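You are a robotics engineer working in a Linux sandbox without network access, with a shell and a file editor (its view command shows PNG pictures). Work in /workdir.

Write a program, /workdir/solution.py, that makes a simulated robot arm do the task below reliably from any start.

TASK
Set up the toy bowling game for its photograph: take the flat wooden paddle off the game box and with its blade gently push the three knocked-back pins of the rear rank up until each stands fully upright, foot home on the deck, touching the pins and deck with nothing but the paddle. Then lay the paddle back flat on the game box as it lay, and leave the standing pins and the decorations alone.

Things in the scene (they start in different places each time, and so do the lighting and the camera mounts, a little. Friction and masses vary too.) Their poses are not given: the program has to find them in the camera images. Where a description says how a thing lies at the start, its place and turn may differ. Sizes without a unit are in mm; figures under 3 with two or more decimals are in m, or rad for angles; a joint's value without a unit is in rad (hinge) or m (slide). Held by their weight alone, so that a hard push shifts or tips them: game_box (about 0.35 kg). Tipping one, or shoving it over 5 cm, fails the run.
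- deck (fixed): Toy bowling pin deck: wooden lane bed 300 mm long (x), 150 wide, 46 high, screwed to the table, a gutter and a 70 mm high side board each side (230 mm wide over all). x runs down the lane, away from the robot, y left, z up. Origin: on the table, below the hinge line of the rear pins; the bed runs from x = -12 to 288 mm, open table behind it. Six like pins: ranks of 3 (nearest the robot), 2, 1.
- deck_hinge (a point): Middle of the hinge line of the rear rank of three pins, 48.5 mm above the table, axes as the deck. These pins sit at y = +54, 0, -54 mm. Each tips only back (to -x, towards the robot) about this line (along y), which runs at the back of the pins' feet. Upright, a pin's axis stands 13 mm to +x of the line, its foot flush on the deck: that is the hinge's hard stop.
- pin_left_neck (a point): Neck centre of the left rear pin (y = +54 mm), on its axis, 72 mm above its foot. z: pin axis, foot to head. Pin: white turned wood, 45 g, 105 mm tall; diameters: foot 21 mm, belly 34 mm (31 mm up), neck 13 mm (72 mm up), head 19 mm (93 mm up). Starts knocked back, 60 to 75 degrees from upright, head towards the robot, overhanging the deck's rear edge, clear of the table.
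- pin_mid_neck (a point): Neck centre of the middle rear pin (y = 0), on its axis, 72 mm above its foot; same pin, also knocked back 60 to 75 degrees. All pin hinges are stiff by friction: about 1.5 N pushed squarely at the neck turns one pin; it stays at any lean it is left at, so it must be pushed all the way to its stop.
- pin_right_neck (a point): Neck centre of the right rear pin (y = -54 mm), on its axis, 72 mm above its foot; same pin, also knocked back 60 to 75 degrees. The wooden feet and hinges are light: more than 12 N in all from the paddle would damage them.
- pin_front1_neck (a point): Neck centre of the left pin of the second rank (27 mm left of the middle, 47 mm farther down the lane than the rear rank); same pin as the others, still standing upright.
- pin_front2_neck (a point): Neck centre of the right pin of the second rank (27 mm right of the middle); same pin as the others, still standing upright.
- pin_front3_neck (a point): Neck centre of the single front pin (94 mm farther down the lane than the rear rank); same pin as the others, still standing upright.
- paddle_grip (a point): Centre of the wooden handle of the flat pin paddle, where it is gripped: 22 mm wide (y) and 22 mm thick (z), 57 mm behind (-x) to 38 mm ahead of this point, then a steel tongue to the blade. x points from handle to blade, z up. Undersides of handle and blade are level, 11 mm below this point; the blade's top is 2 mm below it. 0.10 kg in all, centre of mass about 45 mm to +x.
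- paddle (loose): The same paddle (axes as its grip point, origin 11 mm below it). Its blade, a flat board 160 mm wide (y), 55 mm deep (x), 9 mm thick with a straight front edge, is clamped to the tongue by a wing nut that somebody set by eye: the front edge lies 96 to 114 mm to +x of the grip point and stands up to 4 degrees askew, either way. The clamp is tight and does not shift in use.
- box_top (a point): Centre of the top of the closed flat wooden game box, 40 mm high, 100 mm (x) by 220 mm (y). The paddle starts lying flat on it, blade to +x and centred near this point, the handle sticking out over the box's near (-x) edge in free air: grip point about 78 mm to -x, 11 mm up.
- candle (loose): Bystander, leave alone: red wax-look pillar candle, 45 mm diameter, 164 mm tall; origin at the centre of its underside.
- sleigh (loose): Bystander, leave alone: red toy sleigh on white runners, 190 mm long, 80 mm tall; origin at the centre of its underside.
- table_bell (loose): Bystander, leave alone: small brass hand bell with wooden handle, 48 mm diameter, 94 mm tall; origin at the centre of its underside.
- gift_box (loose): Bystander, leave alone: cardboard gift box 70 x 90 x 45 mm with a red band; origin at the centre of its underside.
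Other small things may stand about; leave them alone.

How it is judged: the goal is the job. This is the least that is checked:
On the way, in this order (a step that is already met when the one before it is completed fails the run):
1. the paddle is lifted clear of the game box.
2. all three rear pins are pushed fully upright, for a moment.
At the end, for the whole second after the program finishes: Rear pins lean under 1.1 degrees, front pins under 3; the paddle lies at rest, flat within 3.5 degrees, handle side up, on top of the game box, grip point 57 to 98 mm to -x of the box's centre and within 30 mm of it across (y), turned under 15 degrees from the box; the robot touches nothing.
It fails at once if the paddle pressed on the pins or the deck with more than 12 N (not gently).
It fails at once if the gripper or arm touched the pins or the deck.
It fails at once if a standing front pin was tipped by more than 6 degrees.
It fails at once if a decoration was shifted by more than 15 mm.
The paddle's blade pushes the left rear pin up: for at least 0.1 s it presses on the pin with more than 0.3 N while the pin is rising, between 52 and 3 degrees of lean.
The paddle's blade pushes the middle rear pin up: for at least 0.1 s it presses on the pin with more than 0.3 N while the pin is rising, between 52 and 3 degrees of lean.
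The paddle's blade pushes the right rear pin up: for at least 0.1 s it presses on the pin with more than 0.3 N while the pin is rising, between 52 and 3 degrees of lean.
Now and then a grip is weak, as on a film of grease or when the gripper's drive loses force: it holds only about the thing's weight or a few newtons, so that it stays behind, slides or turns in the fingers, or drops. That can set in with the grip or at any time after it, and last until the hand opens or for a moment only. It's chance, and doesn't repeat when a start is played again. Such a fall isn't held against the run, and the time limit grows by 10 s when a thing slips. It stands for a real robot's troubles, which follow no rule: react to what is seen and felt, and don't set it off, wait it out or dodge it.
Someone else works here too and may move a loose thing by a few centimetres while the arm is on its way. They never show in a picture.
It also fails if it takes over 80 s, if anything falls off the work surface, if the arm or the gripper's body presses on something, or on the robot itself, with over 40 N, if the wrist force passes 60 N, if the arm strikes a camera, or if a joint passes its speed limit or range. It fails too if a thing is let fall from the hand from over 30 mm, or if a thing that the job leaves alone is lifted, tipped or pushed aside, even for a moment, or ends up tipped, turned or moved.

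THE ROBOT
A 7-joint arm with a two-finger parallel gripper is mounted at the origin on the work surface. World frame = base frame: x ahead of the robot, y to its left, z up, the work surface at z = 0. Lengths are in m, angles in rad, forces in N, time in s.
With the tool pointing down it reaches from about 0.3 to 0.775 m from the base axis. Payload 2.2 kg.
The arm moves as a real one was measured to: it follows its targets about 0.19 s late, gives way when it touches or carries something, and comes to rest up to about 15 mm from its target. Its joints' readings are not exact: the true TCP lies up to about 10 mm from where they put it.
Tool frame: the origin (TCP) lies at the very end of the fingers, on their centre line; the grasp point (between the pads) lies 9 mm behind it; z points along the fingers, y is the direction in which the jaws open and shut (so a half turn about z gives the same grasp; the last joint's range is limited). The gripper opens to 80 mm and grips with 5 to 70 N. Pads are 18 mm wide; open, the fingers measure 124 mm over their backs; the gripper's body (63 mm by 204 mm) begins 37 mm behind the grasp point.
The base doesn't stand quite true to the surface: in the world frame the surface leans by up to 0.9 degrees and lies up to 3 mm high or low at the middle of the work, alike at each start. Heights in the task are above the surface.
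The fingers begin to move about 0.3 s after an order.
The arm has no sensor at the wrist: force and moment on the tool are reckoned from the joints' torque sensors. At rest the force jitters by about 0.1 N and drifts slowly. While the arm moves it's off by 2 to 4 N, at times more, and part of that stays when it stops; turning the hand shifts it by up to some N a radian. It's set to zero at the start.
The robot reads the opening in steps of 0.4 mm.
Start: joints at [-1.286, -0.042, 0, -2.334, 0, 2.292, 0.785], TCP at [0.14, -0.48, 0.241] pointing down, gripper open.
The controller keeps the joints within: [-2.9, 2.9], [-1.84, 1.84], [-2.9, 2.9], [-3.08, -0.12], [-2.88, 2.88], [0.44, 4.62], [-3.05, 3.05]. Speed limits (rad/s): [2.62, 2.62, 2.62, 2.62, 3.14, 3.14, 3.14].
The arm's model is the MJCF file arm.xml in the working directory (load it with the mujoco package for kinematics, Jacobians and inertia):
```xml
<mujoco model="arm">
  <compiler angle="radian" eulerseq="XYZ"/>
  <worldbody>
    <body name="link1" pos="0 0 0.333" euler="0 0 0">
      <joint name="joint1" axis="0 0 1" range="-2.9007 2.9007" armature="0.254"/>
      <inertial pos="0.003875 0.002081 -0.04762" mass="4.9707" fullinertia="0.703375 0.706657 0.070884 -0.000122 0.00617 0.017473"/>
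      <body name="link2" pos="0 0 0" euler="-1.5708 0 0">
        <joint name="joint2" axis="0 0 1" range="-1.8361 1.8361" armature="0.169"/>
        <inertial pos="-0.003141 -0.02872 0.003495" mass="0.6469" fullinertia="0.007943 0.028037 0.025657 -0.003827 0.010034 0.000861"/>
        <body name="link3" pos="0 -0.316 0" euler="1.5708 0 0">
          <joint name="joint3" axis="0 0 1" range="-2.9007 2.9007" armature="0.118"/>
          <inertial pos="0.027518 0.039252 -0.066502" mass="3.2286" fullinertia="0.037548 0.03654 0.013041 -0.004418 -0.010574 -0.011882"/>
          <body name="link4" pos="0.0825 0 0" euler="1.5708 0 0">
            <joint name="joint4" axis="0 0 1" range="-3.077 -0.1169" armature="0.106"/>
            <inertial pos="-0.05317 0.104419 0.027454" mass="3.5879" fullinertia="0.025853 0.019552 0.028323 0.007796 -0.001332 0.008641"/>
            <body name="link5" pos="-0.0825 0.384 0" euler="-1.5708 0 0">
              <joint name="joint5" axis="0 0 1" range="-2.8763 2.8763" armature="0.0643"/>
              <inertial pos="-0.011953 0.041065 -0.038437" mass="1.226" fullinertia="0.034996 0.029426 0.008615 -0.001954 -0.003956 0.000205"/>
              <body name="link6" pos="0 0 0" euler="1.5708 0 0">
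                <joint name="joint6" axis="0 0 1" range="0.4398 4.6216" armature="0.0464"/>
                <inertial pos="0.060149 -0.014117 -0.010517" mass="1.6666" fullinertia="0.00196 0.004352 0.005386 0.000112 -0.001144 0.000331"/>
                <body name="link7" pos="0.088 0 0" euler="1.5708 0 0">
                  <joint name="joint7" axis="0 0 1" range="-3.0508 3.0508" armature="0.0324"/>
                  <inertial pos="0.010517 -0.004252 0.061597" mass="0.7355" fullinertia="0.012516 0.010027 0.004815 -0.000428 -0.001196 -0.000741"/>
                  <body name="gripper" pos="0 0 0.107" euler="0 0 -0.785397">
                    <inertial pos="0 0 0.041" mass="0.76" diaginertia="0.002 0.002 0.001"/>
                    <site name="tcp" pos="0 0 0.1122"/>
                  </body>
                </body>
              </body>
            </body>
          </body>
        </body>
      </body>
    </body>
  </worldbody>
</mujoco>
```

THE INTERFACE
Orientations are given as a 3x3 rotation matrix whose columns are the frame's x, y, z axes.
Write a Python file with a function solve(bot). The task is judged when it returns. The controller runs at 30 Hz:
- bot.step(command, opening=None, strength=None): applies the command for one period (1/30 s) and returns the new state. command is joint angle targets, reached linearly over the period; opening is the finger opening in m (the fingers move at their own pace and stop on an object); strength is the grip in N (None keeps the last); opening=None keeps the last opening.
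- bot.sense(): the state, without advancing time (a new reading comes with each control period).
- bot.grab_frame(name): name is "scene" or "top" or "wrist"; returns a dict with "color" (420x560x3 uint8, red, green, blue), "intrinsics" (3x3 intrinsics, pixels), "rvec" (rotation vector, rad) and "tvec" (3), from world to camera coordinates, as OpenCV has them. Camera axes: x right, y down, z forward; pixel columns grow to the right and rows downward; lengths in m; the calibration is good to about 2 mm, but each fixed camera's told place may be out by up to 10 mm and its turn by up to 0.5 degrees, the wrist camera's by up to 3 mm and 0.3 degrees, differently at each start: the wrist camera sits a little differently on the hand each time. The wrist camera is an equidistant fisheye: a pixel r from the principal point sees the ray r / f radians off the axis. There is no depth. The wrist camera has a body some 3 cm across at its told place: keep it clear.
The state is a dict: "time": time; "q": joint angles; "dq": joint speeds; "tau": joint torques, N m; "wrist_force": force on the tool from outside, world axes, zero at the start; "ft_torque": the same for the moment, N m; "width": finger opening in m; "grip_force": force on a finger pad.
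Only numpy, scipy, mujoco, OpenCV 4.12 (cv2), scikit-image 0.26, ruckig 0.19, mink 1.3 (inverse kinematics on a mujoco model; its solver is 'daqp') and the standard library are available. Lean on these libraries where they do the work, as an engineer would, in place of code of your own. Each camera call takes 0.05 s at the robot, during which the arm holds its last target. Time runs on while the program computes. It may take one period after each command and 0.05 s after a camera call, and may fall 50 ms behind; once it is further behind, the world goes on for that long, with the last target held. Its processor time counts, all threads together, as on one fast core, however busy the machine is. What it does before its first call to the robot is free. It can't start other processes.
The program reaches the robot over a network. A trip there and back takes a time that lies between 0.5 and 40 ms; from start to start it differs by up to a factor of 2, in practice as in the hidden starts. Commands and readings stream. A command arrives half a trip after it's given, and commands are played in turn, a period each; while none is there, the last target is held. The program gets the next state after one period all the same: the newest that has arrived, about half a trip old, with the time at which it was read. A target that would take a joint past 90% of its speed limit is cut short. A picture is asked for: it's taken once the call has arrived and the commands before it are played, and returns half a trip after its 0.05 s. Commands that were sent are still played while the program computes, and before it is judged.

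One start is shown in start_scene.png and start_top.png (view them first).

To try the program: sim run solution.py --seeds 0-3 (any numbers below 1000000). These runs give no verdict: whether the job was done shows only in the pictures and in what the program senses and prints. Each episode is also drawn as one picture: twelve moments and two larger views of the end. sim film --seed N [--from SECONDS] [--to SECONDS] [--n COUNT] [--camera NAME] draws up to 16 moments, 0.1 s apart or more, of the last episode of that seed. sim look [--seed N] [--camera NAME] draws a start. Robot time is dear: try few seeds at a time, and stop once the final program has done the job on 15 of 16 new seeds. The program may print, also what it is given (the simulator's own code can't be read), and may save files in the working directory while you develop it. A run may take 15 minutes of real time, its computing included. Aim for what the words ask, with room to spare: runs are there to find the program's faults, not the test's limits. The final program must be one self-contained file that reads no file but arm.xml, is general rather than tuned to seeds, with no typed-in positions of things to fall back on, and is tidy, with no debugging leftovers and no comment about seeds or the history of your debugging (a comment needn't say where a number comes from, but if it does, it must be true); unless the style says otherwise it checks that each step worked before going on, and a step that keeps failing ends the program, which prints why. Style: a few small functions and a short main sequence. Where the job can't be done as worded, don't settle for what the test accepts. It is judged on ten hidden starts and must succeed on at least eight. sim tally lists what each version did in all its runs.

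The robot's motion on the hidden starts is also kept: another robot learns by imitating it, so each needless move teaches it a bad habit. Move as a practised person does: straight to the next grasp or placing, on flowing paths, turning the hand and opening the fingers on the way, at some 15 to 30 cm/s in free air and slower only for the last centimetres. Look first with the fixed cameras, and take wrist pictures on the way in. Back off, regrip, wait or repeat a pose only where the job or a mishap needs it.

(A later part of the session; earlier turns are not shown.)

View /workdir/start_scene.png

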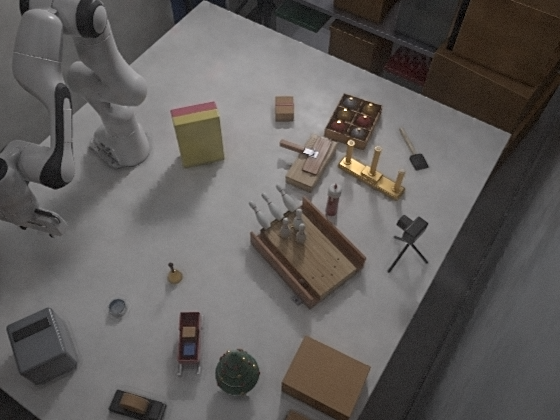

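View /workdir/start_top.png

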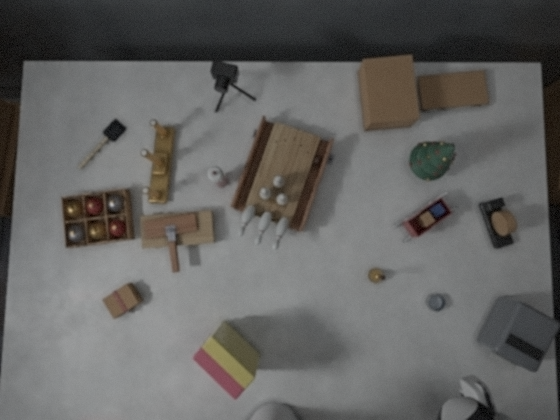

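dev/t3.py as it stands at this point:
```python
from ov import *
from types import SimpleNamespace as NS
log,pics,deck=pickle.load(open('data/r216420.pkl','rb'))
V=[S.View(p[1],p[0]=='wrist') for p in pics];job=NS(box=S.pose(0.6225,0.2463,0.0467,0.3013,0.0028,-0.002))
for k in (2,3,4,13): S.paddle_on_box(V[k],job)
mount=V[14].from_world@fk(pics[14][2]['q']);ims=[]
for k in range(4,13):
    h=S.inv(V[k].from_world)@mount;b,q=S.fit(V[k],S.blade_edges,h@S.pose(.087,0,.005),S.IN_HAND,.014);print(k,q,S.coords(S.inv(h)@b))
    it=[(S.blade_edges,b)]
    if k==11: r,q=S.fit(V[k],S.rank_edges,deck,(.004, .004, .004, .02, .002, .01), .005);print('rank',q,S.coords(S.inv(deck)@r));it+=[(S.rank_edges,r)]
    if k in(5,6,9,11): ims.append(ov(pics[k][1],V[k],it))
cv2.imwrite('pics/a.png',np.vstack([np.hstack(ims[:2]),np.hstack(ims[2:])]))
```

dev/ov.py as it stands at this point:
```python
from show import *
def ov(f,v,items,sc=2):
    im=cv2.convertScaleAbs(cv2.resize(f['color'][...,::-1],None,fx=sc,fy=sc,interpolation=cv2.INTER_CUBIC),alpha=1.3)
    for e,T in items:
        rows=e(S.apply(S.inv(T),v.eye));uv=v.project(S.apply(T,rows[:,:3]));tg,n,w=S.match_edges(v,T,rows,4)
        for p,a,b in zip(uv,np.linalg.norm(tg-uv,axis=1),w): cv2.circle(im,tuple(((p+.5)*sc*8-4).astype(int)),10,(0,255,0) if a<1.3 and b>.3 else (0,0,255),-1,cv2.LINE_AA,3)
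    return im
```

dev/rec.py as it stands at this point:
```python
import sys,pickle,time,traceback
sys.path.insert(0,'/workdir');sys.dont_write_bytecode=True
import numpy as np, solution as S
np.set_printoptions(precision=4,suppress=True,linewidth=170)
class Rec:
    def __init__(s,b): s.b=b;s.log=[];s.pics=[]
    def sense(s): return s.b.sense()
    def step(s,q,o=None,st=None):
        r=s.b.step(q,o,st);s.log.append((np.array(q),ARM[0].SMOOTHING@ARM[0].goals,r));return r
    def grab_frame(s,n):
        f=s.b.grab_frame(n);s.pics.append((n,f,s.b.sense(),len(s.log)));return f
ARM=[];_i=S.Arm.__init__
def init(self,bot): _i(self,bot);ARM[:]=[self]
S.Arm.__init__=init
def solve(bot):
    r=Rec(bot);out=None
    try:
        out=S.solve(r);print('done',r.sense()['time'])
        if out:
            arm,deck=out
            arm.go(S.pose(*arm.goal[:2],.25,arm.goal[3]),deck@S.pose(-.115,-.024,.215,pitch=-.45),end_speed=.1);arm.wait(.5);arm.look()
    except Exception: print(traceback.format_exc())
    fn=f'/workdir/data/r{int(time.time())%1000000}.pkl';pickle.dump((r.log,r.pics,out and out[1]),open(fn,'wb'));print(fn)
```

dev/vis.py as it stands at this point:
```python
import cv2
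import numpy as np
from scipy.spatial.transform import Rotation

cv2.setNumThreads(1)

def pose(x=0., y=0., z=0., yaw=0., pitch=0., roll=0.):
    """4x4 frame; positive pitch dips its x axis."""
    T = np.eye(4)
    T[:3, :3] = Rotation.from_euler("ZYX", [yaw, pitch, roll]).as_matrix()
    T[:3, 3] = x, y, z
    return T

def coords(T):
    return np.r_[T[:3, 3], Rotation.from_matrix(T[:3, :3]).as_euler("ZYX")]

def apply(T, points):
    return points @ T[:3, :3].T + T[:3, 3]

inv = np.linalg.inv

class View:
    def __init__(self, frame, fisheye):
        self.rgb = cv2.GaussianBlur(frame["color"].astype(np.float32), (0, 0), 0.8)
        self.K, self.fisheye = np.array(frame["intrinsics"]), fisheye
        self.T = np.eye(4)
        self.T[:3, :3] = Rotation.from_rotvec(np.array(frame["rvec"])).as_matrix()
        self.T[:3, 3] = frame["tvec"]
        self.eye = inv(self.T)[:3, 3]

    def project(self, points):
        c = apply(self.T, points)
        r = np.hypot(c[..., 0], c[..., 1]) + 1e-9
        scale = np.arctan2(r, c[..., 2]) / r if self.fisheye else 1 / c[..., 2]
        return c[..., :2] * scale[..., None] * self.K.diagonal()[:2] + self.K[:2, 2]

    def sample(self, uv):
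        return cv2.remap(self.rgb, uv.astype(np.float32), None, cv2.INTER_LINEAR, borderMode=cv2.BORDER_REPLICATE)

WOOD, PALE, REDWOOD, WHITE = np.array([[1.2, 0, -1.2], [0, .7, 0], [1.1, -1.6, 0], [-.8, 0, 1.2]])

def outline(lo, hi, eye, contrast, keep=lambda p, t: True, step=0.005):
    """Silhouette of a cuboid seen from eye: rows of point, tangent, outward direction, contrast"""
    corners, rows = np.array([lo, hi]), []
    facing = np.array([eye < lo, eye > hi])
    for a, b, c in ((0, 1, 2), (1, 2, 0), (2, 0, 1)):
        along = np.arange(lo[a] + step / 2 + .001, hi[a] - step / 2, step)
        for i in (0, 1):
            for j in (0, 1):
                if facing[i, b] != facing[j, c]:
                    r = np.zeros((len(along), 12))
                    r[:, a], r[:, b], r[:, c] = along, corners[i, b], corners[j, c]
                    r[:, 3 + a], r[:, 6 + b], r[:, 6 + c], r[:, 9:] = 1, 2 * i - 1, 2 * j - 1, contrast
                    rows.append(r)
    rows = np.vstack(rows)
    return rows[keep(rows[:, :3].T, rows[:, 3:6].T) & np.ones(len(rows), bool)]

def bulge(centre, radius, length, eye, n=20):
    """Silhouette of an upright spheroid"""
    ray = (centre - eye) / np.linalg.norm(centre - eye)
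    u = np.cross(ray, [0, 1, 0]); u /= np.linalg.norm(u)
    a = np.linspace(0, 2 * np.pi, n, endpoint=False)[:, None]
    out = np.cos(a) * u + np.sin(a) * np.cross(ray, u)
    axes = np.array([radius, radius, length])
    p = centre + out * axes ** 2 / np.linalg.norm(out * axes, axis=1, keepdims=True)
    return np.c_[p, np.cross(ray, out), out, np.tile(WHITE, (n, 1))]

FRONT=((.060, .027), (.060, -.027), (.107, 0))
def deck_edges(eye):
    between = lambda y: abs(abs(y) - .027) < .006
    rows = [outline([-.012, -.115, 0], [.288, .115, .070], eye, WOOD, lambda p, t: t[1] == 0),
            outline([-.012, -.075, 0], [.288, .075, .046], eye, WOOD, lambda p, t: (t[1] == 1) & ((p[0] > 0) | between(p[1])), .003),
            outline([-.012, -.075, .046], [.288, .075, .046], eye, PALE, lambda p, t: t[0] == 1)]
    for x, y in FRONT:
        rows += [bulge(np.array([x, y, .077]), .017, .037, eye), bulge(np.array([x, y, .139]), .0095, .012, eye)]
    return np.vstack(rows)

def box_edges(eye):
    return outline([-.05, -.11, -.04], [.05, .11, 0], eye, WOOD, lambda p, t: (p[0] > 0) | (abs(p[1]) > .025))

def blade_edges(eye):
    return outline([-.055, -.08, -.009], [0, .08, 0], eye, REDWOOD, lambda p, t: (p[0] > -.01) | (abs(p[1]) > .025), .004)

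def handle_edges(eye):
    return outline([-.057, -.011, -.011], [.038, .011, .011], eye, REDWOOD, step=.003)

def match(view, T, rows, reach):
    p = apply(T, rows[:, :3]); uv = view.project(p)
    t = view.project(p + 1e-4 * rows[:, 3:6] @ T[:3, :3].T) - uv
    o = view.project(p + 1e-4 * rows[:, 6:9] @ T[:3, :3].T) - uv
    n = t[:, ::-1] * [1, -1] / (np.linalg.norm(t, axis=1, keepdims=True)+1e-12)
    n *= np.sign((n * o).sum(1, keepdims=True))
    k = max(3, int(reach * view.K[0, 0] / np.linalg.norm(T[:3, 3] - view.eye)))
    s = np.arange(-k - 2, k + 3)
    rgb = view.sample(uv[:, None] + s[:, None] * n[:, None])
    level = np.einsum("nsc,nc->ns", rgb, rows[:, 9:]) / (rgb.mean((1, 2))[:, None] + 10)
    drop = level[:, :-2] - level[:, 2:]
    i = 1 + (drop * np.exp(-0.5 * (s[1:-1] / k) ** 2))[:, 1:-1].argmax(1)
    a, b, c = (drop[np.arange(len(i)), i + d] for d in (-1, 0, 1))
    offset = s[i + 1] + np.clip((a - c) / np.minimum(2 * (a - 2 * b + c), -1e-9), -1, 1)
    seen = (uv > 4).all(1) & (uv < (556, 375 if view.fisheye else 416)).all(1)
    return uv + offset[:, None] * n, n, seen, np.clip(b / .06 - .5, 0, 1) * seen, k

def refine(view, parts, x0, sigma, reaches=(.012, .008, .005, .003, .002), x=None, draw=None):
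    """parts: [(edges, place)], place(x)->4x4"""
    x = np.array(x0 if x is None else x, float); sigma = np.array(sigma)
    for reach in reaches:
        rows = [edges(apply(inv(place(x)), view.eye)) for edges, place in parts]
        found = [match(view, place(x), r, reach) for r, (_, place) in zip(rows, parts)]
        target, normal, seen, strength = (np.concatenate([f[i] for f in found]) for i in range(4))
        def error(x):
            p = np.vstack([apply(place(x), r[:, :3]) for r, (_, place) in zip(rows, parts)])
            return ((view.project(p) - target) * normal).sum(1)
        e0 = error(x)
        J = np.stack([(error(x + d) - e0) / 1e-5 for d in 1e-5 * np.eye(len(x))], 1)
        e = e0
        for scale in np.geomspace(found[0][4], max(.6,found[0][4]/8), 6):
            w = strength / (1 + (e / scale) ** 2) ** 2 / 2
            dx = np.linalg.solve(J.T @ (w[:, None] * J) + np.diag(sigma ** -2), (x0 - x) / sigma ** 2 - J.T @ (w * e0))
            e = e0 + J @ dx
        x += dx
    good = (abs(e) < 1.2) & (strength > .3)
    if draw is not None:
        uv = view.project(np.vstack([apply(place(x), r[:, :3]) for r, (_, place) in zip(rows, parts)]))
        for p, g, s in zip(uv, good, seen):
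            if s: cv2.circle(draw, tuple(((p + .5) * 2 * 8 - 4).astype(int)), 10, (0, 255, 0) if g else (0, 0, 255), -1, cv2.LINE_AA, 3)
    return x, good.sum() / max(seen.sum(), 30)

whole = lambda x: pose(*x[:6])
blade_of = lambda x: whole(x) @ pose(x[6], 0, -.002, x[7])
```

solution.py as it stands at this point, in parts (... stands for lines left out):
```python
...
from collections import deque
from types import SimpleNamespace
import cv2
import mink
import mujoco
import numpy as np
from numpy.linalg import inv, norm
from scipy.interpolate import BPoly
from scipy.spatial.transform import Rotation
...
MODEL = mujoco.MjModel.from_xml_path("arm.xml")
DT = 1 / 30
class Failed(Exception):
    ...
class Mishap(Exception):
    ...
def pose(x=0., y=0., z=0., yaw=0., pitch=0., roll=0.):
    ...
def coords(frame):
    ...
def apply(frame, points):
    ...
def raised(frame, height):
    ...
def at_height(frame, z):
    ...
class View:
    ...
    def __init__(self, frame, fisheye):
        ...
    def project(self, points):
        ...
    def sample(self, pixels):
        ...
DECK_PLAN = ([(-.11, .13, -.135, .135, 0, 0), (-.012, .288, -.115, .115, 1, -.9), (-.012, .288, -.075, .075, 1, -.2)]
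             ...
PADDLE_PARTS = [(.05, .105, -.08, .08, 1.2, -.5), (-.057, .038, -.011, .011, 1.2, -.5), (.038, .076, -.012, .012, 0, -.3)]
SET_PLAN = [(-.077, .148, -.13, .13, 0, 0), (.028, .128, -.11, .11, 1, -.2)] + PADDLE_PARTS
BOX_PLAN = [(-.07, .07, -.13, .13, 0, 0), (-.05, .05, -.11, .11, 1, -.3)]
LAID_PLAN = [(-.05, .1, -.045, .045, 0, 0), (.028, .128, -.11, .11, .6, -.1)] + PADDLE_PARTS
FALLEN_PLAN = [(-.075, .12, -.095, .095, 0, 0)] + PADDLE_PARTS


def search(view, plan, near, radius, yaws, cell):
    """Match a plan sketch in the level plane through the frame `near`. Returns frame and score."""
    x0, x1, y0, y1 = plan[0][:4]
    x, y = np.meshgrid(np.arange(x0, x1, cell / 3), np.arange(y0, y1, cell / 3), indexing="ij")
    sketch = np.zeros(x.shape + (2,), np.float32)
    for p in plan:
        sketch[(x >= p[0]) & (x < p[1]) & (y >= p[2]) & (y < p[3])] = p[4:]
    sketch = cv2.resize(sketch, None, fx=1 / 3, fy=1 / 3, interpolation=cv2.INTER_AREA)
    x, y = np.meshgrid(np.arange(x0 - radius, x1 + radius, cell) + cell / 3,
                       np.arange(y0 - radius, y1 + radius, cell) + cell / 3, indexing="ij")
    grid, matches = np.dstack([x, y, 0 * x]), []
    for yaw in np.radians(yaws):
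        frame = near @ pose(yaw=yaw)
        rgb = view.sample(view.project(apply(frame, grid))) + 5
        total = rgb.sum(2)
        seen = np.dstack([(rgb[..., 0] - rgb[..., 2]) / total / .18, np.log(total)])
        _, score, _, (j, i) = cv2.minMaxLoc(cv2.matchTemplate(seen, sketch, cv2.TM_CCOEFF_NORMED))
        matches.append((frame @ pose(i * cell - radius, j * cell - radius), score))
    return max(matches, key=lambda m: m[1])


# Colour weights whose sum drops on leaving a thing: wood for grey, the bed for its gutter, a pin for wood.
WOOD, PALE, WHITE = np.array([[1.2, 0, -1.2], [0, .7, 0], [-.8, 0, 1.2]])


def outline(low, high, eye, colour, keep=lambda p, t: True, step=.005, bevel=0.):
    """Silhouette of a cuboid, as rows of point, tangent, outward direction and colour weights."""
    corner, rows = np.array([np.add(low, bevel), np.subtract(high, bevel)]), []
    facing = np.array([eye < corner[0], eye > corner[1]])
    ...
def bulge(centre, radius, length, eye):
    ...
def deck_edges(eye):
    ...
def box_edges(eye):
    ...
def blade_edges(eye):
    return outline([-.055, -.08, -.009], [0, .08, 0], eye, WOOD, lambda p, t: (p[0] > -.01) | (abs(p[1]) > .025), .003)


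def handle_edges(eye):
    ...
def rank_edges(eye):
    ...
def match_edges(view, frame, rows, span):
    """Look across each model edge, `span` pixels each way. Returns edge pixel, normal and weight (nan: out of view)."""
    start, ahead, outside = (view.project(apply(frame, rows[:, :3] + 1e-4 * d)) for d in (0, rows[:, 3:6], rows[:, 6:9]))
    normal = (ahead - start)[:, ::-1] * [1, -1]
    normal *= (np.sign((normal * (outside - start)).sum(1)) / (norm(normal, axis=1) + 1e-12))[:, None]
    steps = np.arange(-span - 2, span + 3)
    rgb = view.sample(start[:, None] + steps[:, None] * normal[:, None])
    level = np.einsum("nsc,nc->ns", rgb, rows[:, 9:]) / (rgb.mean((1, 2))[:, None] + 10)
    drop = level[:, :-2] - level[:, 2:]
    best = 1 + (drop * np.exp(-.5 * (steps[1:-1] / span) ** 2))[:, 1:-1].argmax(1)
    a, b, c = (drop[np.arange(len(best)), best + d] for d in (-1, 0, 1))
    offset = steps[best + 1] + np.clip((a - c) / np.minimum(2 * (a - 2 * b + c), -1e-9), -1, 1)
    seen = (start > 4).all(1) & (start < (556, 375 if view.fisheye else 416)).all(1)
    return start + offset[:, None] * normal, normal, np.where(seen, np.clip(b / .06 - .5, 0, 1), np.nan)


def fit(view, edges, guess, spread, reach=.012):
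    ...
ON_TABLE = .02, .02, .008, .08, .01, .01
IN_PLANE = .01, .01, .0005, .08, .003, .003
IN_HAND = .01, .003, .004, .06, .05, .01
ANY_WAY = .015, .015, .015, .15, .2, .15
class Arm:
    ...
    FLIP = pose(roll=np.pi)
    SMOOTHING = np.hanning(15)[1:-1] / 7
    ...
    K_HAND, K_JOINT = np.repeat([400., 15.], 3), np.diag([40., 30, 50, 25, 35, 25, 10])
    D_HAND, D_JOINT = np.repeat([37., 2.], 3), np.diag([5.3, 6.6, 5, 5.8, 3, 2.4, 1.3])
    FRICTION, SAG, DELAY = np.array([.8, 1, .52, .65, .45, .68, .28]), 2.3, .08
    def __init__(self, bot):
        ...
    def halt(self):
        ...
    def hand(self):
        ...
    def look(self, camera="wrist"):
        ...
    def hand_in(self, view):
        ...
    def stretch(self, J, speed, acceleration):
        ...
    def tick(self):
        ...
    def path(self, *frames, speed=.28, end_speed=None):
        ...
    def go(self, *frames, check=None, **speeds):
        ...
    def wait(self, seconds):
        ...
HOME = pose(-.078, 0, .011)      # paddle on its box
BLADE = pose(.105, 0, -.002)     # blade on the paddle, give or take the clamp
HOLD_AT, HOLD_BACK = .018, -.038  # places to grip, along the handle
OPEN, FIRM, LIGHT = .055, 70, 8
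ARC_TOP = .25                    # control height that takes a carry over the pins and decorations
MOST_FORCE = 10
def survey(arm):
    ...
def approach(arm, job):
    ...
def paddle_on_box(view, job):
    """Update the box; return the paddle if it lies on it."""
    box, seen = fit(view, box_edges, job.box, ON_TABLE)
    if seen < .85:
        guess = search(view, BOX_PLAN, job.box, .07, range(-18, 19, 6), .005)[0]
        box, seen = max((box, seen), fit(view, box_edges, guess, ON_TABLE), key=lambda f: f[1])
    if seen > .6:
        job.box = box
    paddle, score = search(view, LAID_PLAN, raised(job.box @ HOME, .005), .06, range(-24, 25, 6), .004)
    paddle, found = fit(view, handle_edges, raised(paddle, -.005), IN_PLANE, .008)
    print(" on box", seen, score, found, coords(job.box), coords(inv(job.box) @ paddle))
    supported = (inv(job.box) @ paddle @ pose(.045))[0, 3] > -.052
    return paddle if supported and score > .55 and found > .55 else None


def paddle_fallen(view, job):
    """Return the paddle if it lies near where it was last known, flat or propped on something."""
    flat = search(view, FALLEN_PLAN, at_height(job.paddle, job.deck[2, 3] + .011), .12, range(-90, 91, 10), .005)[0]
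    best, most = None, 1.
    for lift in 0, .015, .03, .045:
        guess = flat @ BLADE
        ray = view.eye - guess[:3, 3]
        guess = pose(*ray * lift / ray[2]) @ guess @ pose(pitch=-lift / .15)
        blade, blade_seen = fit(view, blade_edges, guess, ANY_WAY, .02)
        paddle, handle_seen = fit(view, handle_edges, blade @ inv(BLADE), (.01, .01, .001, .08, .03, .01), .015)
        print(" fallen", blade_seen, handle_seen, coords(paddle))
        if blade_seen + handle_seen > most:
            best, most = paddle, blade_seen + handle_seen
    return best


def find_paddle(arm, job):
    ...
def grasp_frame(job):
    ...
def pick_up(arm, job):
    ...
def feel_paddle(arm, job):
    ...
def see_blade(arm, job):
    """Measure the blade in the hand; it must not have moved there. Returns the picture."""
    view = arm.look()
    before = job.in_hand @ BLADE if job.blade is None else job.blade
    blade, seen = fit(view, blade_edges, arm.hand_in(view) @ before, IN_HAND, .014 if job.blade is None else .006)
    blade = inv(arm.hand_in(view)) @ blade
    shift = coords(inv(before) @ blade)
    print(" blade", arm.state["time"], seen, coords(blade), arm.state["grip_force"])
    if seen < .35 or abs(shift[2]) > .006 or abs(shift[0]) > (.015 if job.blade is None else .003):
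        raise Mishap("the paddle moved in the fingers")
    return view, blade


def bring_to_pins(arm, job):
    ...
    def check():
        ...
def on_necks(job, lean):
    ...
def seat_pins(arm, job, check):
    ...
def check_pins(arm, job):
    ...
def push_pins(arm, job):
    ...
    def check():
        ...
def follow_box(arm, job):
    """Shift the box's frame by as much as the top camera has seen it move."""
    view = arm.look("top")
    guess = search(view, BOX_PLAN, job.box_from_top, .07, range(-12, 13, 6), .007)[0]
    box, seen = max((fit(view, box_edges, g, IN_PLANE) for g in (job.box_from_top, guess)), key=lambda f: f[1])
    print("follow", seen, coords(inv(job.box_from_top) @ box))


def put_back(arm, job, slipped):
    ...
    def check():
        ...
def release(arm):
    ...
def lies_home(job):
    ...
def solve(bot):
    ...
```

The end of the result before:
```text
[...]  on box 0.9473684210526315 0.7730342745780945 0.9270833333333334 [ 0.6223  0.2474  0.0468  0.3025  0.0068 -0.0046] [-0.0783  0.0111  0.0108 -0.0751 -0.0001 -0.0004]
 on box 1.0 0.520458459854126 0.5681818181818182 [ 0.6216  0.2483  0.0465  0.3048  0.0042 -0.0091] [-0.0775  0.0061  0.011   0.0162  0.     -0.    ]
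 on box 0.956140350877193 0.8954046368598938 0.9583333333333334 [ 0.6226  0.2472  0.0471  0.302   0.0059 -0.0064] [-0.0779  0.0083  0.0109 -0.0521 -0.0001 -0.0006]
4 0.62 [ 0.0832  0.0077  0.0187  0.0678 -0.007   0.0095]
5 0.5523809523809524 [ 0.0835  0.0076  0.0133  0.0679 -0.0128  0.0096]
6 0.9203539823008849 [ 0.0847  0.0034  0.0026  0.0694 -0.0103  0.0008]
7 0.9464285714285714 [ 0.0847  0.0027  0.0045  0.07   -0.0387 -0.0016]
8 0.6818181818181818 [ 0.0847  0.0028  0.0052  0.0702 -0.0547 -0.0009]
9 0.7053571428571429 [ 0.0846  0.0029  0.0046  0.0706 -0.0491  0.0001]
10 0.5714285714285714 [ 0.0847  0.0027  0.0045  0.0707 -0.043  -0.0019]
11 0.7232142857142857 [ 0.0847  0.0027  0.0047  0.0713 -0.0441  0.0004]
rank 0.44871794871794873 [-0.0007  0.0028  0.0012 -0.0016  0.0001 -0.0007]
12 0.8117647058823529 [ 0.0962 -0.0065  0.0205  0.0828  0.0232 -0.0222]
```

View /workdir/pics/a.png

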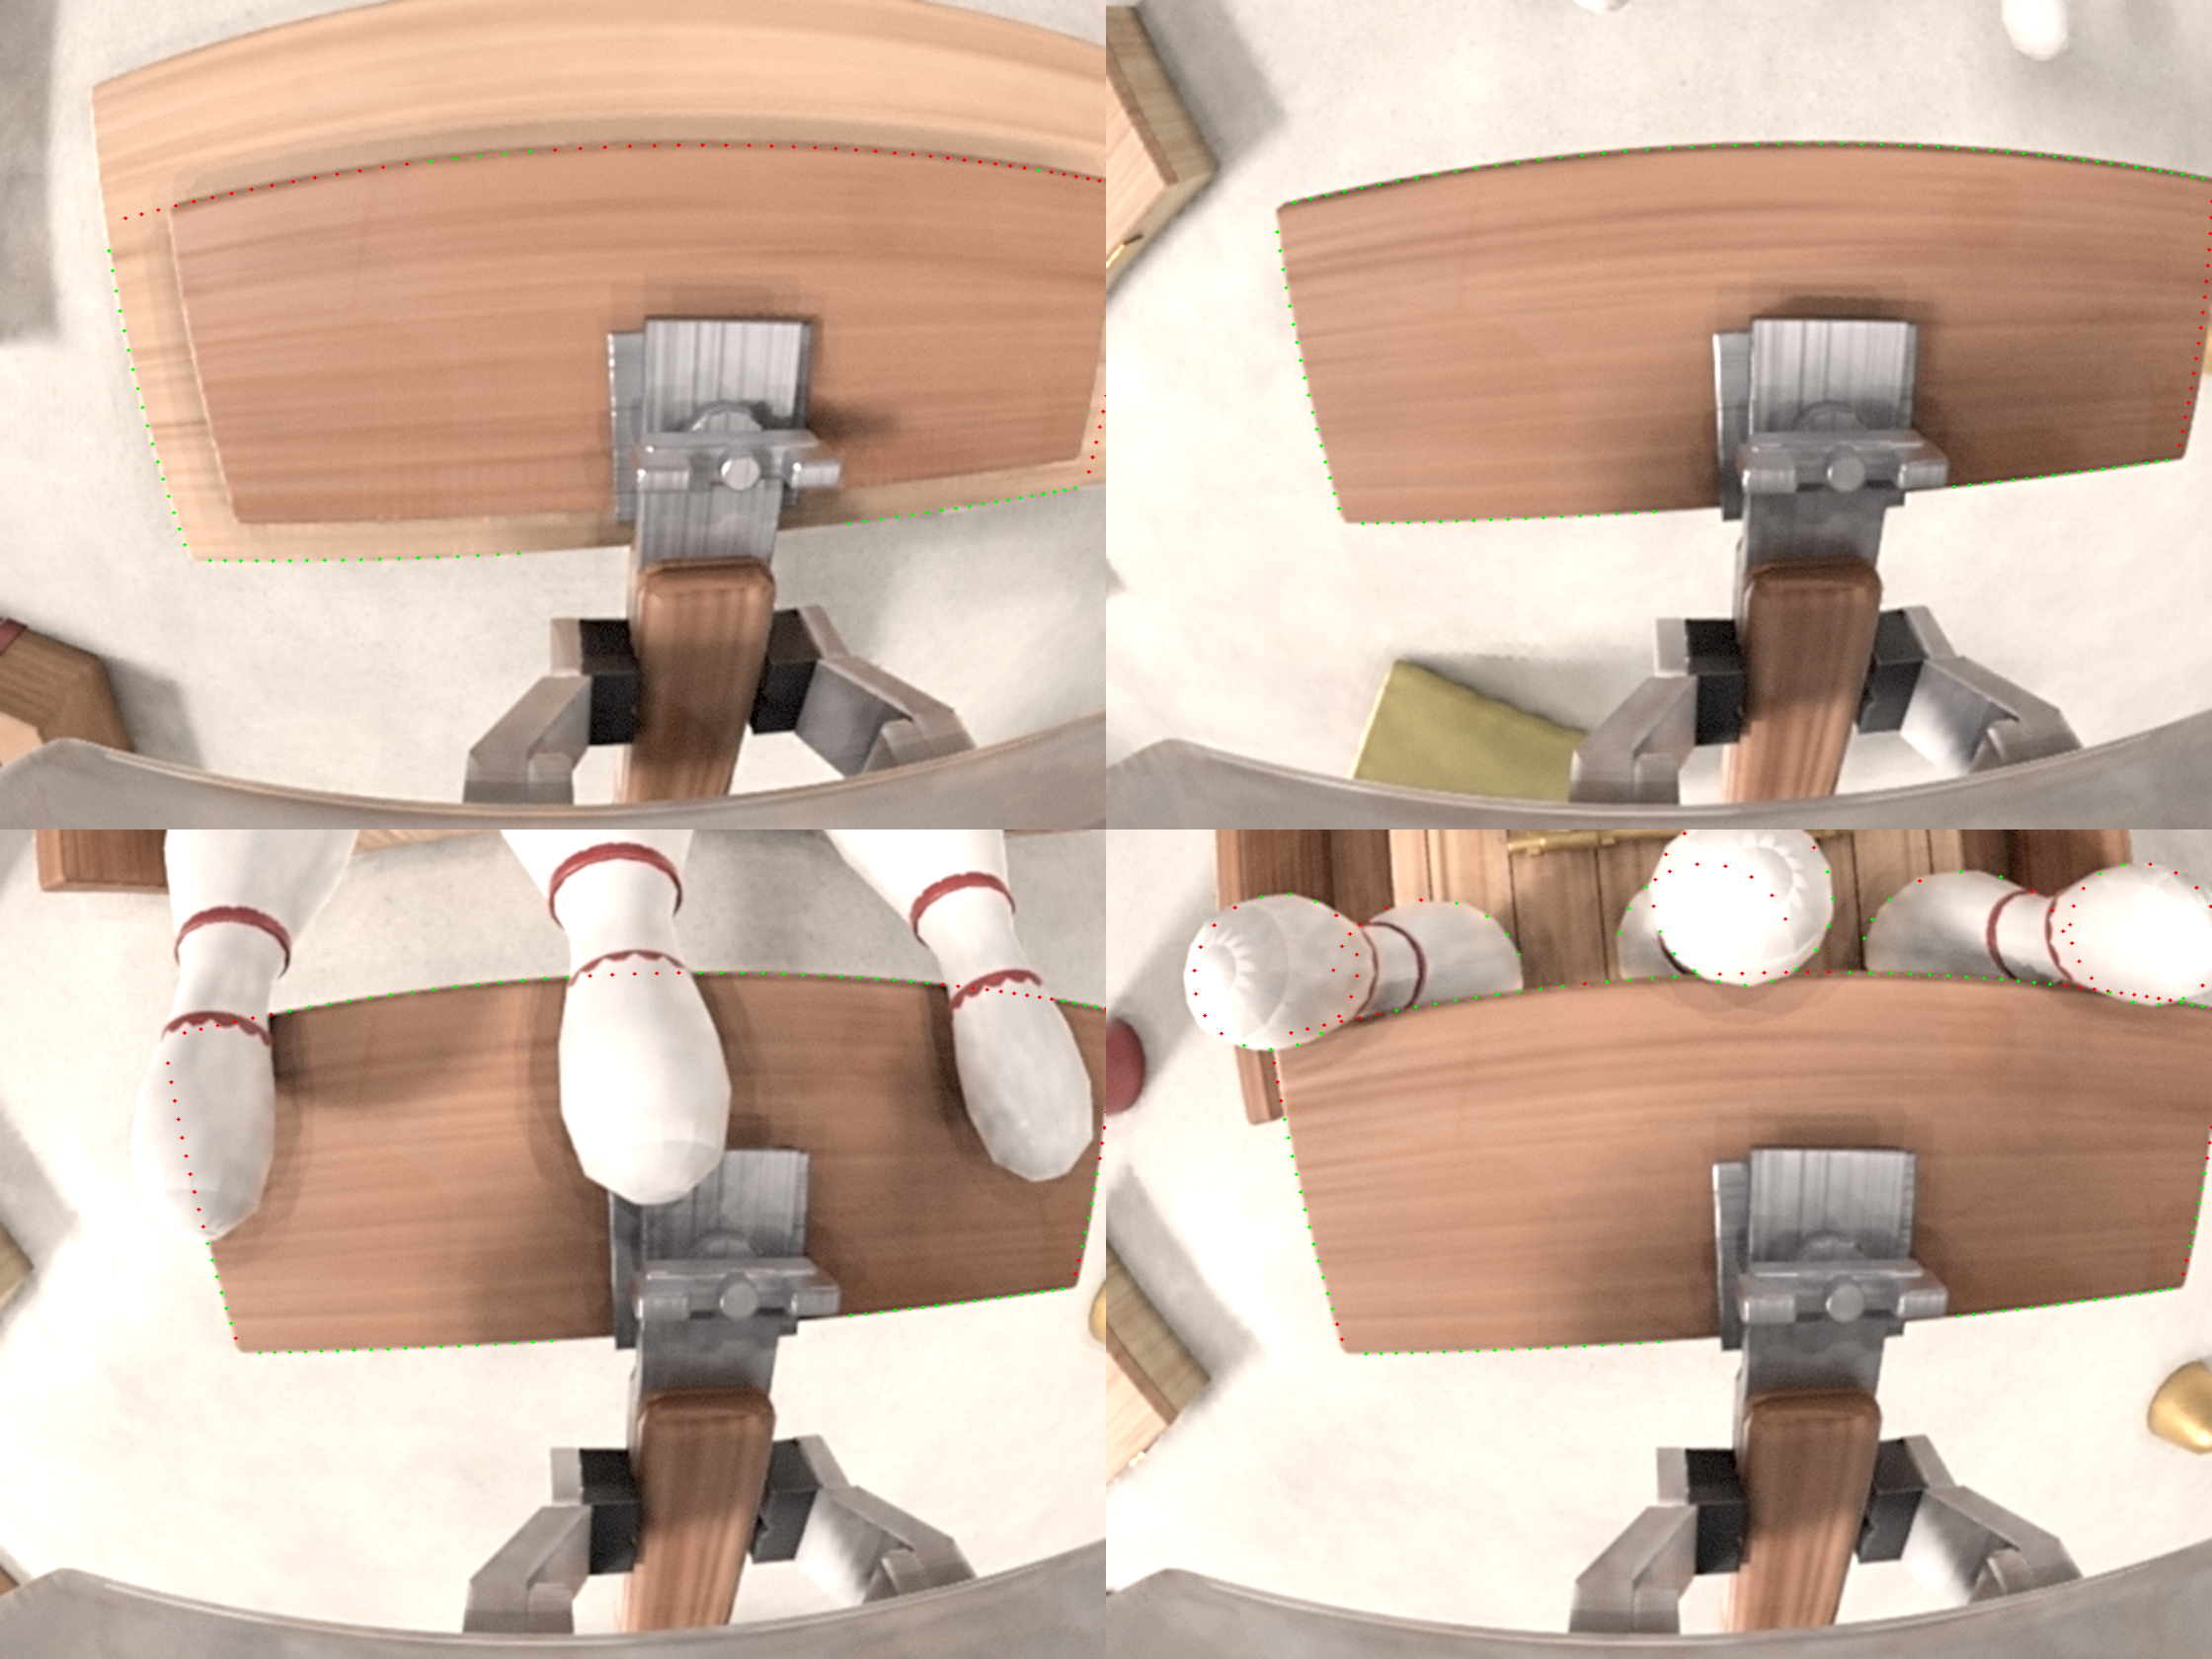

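```bash
cd /workdir; python - <<'E'
s=open('solution.py').read()
def rep(a,b):
    global s
    assert s.count(a)==1,a
    s=s.replace(a,b)
rep('''# Colour weights whose sum drops on leaving a thing: wood for grey, the bed for its gutter, a pin for wood.
WOOD, PALE, WHITE = np.array([[1.2, 0, -1.2], [0, .7, 0], [-.8, 0, 1.2]])''','''# Colour weights whose sum drops on leaving a thing: wood for grey, the blade for anything paler,
# the bed for its gutter, a pin for wood.
WOOD, REDWOOD, PALE, WHITE = np.array([[1.2, 0, -1.2], [1.8, -2.6, 0], [0, .7, 0], [-.8, 0, 1.2]])''')
rep("[0, .08, 0], eye, WOOD, lambda p, t: (p[0] > -.01) | (abs(p[1]) > .025), .003)","[0, .08, 0], eye, REDWOOD,\n                   lambda p, t: (p[0] > -.01) | (abs(p[1]) > .025), .003)")
rep('''    best = 1 + (drop * np.exp(-.5 * (steps[1:-1] / span) ** 2))[:, 1:-1].argmax(1)
''','''    peaks = (drop[:, 1:-1] >= drop[:, :-2]) & (drop[:, 1:-1] >= drop[:, 2:])
    best = 1 + (peaks * np.tanh(drop[:, 1:-1] / .1) * np.exp(-.5 * (steps[2:-2] / span) ** 2)).argmax(1)
''')
rep('''    blade = inv(arm.hand_in(view)) @ blade
''','''    blade = pose(*coords(inv(arm.hand_in(view)) @ blade)[:4])
''')
open('solution.py','w').write(s)
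E
python dev/t3.py
```

```text
 on box 0.9649122807017544 0.8747034072875977 0.9560439560439561 [ 0.6225  0.2463  0.0467  0.3012  0.0051 -0.003 ] [-0.0782  0.0114  0.0109 -0.0782 -0.0001  0.    ]
 on box 0.9473684210526315 0.7734561562538147 0.9166666666666666 [ 0.6223  0.2474  0.0468  0.3026  0.0066 -0.0047] [-0.0783  0.011   0.0108 -0.0756 -0.0001 -0.0005]
 on box 1.0 0.5207493305206299 0.5681818181818182 [ 0.6216  0.2483  0.0465  0.3047  0.0039 -0.0091] [-0.0775  0.0061  0.011   0.0167  0.     -0.    ]
 on box 0.956140350877193 0.8954024314880371 0.9583333333333334 [ 0.6226  0.2472  0.0471  0.302   0.0056 -0.0065] [-0.0779  0.0083  0.0109 -0.052  -0.0001 -0.0006]
4 1.0 [ 0.0852  0.0023  0.0036  0.0697 -0.0005 -0.0012]
5 0.7217391304347827 [ 0.083   0.0086  0.0127  0.0697 -0.1921 -0.001 ]
6 1.0 [ 0.085   0.0027  0.0039  0.07   -0.0185 -0.0031]
7 1.0 [ 0.085   0.0028  0.0039  0.0703 -0.0171 -0.0037]
8 0.7297297297297297 [ 0.0849  0.0028  0.0043  0.0705 -0.0287 -0.0039]
9 0.673469387755102 [ 0.086  -0.0121  0.0008  0.0708  0.0333 -0.0029]
10 0.7410714285714286 [ 0.0849  0.0026  0.0038  0.0695 -0.023  -0.0022]
11 0.7747747747747747 [ 0.0851  0.003   0.0034  0.0726 -0.0052 -0.0038]
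rank 0.44871794871794873 [-0.0007  0.0028  0.0016 -0.0017  0.0001 -0.0015]
12 1.0 [ 0.085   0.0027  0.004   0.0697 -0.0192 -0.0036]
```

```bash
cd /workdir; python - <<'E'
s=open('solution.py').read()
def rep(a,b):
    global s
    assert s.count(a)==1,a
    s=s.replace(a,b)
rep('''    blade, seen = fit(view, blade_edges, arm.hand_in(view) @ before, IN_HAND, .014 if job.blade is None else .006)
''','''    blade, seen = best(fit(view, blade_edges, arm.hand_in(view) @ before @ pose(x), IN_HAND, .006) for x in (0, -.006, .006))
''')
rep('''def search(view,''','''def best(candidates):
    """The (frame, score) pair with the highest score."""
    return max(candidates, key=lambda candidate: candidate[1])


def search(view,''')
rep("return max(matches, key=lambda m: m[1])","return best(matches)")
rep("max((box, seen), fit(view, box_edges, guess, ON_TABLE), key=lambda f: f[1])","best([(box, seen), fit(view, box_edges, guess, ON_TABLE)])")
rep("max((fit(view, box_edges, g, IN_PLANE) for g in (job.box_from_top, guess)), key=lambda f: f[1])","best(fit(view, box_edges, g, IN_PLANE) for g in (job.box_from_top, guess))")
rep("    best, most = None, 1.\n","    found, most = None, 1.\n");rep("best, most = paddle","found, most = paddle");rep("    return best\n","    return found\n")
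rep("best = 1 + (peaks","i = 1 + (peaks");rep("len(best)), best + d","len(i)), i + d");rep("steps[best + 1]","steps[i + 1]")
open('solution.py','w').write(s)
E
cat > dev/lean.py <<'E'
from ov import *
from scipy.optimize import least_squares
def leans(f,deck):
    v=S.View(f,True);deck,q=S.fit(v,S.deck_edges,deck,(.01,.01,.008,.02,.02,.02),.006);out=[];items=[(S.deck_edges,deck)]
    for x,y in ((.013,.054),(.013,0),(.013,-.054),(.06,.027),(.06,-.027)):
        e=lambda eye:S.bulge(np.array([0,0,0.]),.0095,.012,eye)
        T,qq=S.fit(v,e,deck@S.pose(x,y,.139),(.005,.002,1e-5,1e-5,1e-5,1e-5),.005);items.append((e,T))
        out.append((x-(S.inv(deck)@T)[0,3])/.0905*57.3)
    return np.array(out),q,ov(f,v,items,3)
if __name__=='__main__':
  ims=[]
  for fn in sys.argv[1:]:
    log,pics,deck=pickle.load(open(fn,'rb'))[:3]
    if deck is None: print(fn,'no inspection');continue
    o,q,im=leans(pics[-1][1],deck);print(fn,'rear',np.round(o[:3],2),'front',np.round(o[3:],2),round(q,2));ims.append(im[:800,400:1300])
  ims+=[ims[0]*0]*(len(ims)%2)
  cv2.imwrite('pics/c.png',np.vstack([np.hstack(ims[i:i+2]) for i in range(0,len(ims),2)]))
E
sim run dev/rec.py --seeds 1-4 | tee /tmp/o; python dev/lean.py $(grep -o '/workdir/data/r.*pkl' /tmp/o)
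```

```text
seed 1: ran (19.64 s, 0.24 s of it while the program computed)
  peaks (forces smoothed over 0.04 s; joint_speed as a share of its limit): {'wrist_N': 6.49, 'joint_speed': 0.39}
  printed:
    survey 0.908883826879271 1.0 [ 0.5964  0.0445 -0.0066  0.034   0.0112  0.0011] [ 0.6357  0.3175  0.0329  0.1229  0.0009 -0.0011]
    deck 0.8461538461538461 [ 0.6046  0.0257  0.0045  0.0297  0.0045 -0.0088]
     on box 0.9385964912280702 0.785167932510376 0.9583333333333334 [0.6477 0.2974 0.0464 0.1277 0.0007 0.0001] [-0.0778 -0.0105  0.0109  0.0038 -0.0001 -0.0004]
     on box 0.9736842105263158 0.8024184703826904 0.6041666666666666 [ 0.647   0.2985  0.0462  0.1286  0.0019 -0.004 ] [-0.0778 -0.0106  0.0109 -0.0011 -0.0001 -0.0002]
    grip 5.925 0.02145 [-0.0179 -0.0004  0.0067  0.0005  0.0014 -0.0055]
     blade 6.7917 0.8508771929824561 [ 0.086   0.0003  0.0029 -0.0537  0.      0.    ] 69.88598942756653
     blade 7.925 1.0 [ 0.086  -0.0003  0.0038 -0.0556  0.      0.    ] 69.88625049591064
     blade 9.2583 0.7433628318584071 [ 0.0858 -0.0002  0.0042 -0.0554  0.      0.    ] 69.88072514533997
     blade 9.8583 0.7543859649122807 [ 0.0858 -0.0003  0.0032 -0.0546  0.      0.    ] 69.8742663860321
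     blade 10.5167 0.6754385964912281 [ 0.0856 -0.0003  0.0037 -0.0551  0.      0.    ] 69.87651228904724
    force [-5.146  -1.8226  0.5268]
     blade 12.3167 0.6991150442477876 [ 0.0854 -0.0005  0.005  -0.057   0.      0.    ] 69.88174080848694
    seated [ 0.0043 -0.      0.1248 -0.0003  0.0079 -0.0003] rank 0.34328358208955223 [-0.0009  0.0027  0.0001  0.0033 -0.0001 -0.0003]
    follow 1.0 [ 0.      0.0002 -0.     -0.     -0.     -0.0001]
     on box 0.9824561403508771 0.8075972199440002 0.9583333333333334 [ 0.6472  0.2979  0.0463  0.1274  0.0041 -0.0041] [-0.0775 -0.0086  0.0109 -0.0042 -0.0001 -0.0004]
    done 16.4083
    /workdir/data/r216894.pkl
seed 2: ran (31.19 s, 0.29 s of it while the program computed)
  peaks (forces smoothed over 0.04 s; joint_speed as a share of its limit): {'wrist_N': 6.44, 'joint_speed': 0.26}
  printed:
    survey 0.9248291571753986 1.0 [ 0.6719 -0.1111  0.0071 -0.1655  0.0061 -0.0052] [ 0.6344  0.2471  0.0401 -0.0745  0.0017 -0.0005]
    deck 0.8454935622317596 [ 0.6665 -0.1251  0.0052 -0.1682 -0.0004 -0.0172]
     on box 0.9736842105263158 0.8879086375236511 0.9583333333333334 [ 0.6325  0.2339  0.0451 -0.0724  0.0024 -0.0043] [-0.0808  0.0052  0.011  -0.0547 -0.0001 -0.0002]
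     on box 1.0 0.7415044903755188 0.8854166666666666 [ 0.6321  0.235   0.0453 -0.0715  0.0013 -0.0107] [-0.0807  0.0042  0.0108 -0.0559 -0.0001 -0.0004]
    grip 6.1167 0.02145 [-0.0182  0.      0.0076  0.0011  0.0007 -0.0109]
     blade 6.9833 1.0 [0.0892 0.0032 0.0048 0.0729 0.     0.    ] 69.78517770767212
     blade 8.1833 0.9722222222222222 [0.0892 0.0033 0.0045 0.073  0.     0.    ] 69.78453397750854
     blade 9.4833 0.7289719626168224 [0.0892 0.0033 0.0047 0.0736 0.     0.    ] 69.78768110275269
     blade 10.0833 0.8770491803278688 [ 0.088   0.0025 -0.0067  0.0638  0.      0.    ] 69.99981880187988
    MISHAP the paddle moved in the fingers 10.65
    follow 1.0 [ 0.0001  0.0001 -0.      0.0014  0.0001 -0.    ]
     on box 0.9736842105263158 0.8735138773918152 0.9166666666666666 [ 0.6323  0.2346  0.0464 -0.0718  0.002  -0.011 ] [-0.0802  0.005   0.0109 -0.0636 -0.0001 -0.0004]
     on box 1.0 0.7496625781059265 0.9166666666666666 [ 0.6322  0.2354  0.0453 -0.0708  0.0012 -0.0129] [-0.0801  0.0048  0.0109 -0.0653 -0.0001 -0.0004]
    grip 16.9167 0.02145 [-0.0182  0.0002  0.0073  0.0009  0.0006 -0.0135]
     blade 17.7833 1.0 [0.0893 0.0032 0.0044 0.072  0.     0.    ] 69.80114579200745
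     blade 19.0167 0.9629629629629629 [0.0893 0.0033 0.0041 0.0723 0.     0.    ] 69.80016231536865
     blade 20.3167 0.7155963302752294 [0.0893 0.0033 0.004  0.0724 0.     0.    ] 69.80087757110596
     blade 20.9167 0.7522935779816514 [0.0893 0.0031 0.0035 0.0718 0.     0.    ] 69.80796933174133
     blade 21.5833 0.6972477064220184 [0.0892 0.0031 0.0036 0.0713 0.     0.    ] 69.80594158172607
    force [-5.3779  0.5697  0.3103]
     blade 23.3833 0.8240740740740741 [0.0895 0.0029 0.0043 0.0708 0.     0.    ] 69.80451822280884
    seated [ 0.0055 -0.0007  0.1243 -0.0007  0.0078 -0.0012] rank 0.47297297297297297 [-0.0004  0.0029  0.0006  0.0024 -0.     -0.0011]
    follow 1.0 [ 0.      0.0002 -0.      0.0017  0.0001 -0.0001]
     on box 0.956140350877193 0.8882948756217957 0.9583333333333334 [ 0.6324  0.2347  0.0464 -0.0715  0.0018 -0.0123] [-0.0807  0.0044  0.0109 -0.0491 -0.0001 -0.0004]
    done 27.6833
    /workdir/data/r216952.pkl
seed 3: ran (20.19 s, 0.25 s of it while the program computed)
  peaks (forces smoothed over 0.04 s; joint_speed as a share of its limit): {'wrist_N': 6.41, 'joint_speed': 0.32}
  printed:
    survey 0.876993166287016 1.0 [ 0.6035 -0.1028  0.0097 -0.039   0.0043 -0.0077] [ 0.6277  0.2379  0.0415 -0.0083  0.0036 -0.0001]
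    deck 0.8687782805429864 [ 0.6068 -0.1072  0.0062 -0.0431  0.0047 -0.0102]
     on box 0.9473684210526315 0.85866379737854 0.9560439560439561 [ 0.635   0.235   0.0469 -0.0126  0.0038 -0.0028] [-0.0771 -0.0081  0.0109  0.0017 -0.0001  0.    ]
     on box 0.9736842105263158 0.6806514263153076 0.6979166666666666 [ 0.6347  0.2364  0.0469 -0.0112  0.0041 -0.0075] [-0.0763 -0.009   0.0109  0.0136  0.0001 -0.0003]
    grip 5.825 0.02145 [-0.018  -0.0001  0.0076  0.0002  0.0046 -0.008 ]
     blade 6.6917 0.8990825688073395 [ 0.0953 -0.0015  0.0029 -0.0356  0.      0.    ] 69.91236090660095
     blade 7.9667 0.944954128440367 [ 0.0953 -0.0015  0.003  -0.0347  0.      0.    ] 69.91273999214172
     blade 9.2667 0.7247706422018348 [ 0.0953 -0.0015  0.0023 -0.035   0.      0.    ] 69.89964723587036
     blade 9.8667 0.7272727272727273 [ 0.0952 -0.0016  0.0019 -0.0351  0.      0.    ] 69.90282654762268
     blade 10.5417 0.7181818181818181 [ 0.0952 -0.0015  0.0018 -0.0347  0.      0.    ] 69.90681767463684
    force [-5.433  -0.5892 -0.2367]
     blade 12.4083 0.8348623853211009 [ 0.0954 -0.0015  0.0022 -0.0338  0.      0.    ] 69.90630984306335
    seated [ 0.0058 -0.0001  0.1229  0.0016  0.0077  0.    ] rank 0.4888888888888889 [-0.0001  0.0029 -0.0006  0.0054 -0.0001 -0.0032]
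    follow 1.0 [-0.0001  0.0003 -0.     -0.0005  0.0003 -0.    ]
     on box 0.9473684210526315 0.8502551913261414 0.7083333333333334 [ 0.635   0.2358  0.0471 -0.0123  0.0053 -0.0062] [-0.0775 -0.0081  0.0109 -0.0003  0.0001 -0.0003]
    done 16.7167
    /workdir/data/r216893.pkl
seed 4: ran (18.42 s, 0.17 s of it while the program computed)
  peaks (forces smoothed over 0.04 s; joint_speed as a share of its limit): {'wrist_N': 6.07, 'joint_speed': 0.28}
  printed:
    survey 0.8656036446469249 1.0 [ 0.6742 -0.0052 -0.005  -0.4712  0.0046 -0.0029] [ 0.5684  0.2272  0.037  -0.0123 -0.0002 -0.0003]
    deck 0.8426395939086294 [ 0.6848 -0.0202  0.0022 -0.4666 -0.0046 -0.0108]
     on box 0.9385964912280702 0.8968465328216553 0.9560439560439561 [ 0.5794  0.216   0.0434 -0.0022  0.0015 -0.0018] [-0.0756  0.0019  0.0111 -0.0053 -0.     -0.    ]
     on box 0.9824561403508771 0.7912006974220276 0.90625 [ 0.5789  0.2175  0.0435  0.0003  0.0022 -0.0041] [-0.0762  0.0015  0.0109  0.0011 -0.     -0.0004]
    grip 5.7583 0.02145 [-0.0177 -0.0006  0.0065 -0.0002  0.0021 -0.0051]
     blade 6.625 1.0 [0.0862 0.0024 0.0033 0.0622 0.     0.    ] 69.86561179161072
     blade 7.2583 0.990990990990991 [0.0862 0.0018 0.0031 0.0619 0.     0.    ] 69.86684203147888
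     blade 8.5917 0.7477477477477478 [0.0861 0.002  0.0038 0.0623 0.     0.    ] 69.85075950622559
     blade 9.1917 0.8035714285714286 [0.0861 0.002  0.003  0.0626 0.     0.    ] 69.87094044685364
     blade 9.9 0.7410714285714286 [0.0861 0.0021 0.0031 0.0627 0.     0.    ] 69.87139821052551
    force [-5.9492  2.118   0.9438]
     blade 11.6333 0.7053571428571429 [0.0864 0.0026 0.0029 0.064  0.     0.    ] 69.86430644989014
    seated [0.0048 0.0019 0.1236 0.0042 0.0072 0.0005] rank 0.4189189189189189 [-0.0011  0.0026 -0.0002  0.0033 -0.0002  0.0008]
    follow 0.7109375 [ 0.0002 -0.0013 -0.      0.0038 -0.      0.    ]
     on box 1.0 0.8726167678833008 0.9375 [ 0.5792  0.217   0.0436 -0.0006  0.004  -0.0037] [-0.0751  0.0027  0.0109 -0.0082 -0.     -0.0004]
    done 15.4583
    /workdir/data/r216892.pkl
seed 1 drawn, picture: /workdir/pics/film_15_1.png
seed 2 drawn, picture: /workdir/pics/film_15_2.png
seed 3 drawn, picture: /workdir/pics/film_15_3.png
seed 4 drawn, picture: /workdir/pics/film_15_4.png
4 run
/workdir/data/r216894.pkl rear [0.62 0.68 0.7 ] front [-0.23 -0.11] 0.76
/workdir/data/r216952.pkl rear [-0.2  -0.04 -0.07] front [-0.43  1.74] 0.75
/workdir/data/r216893.pkl rear [-0.28 -0.05 -0.06] front [-0.28  0.01] 0.7
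/workdir/data/r216892.pkl rear [-0.11 -0.07  0.11] front [-0.56 -0.13] 0.78
```

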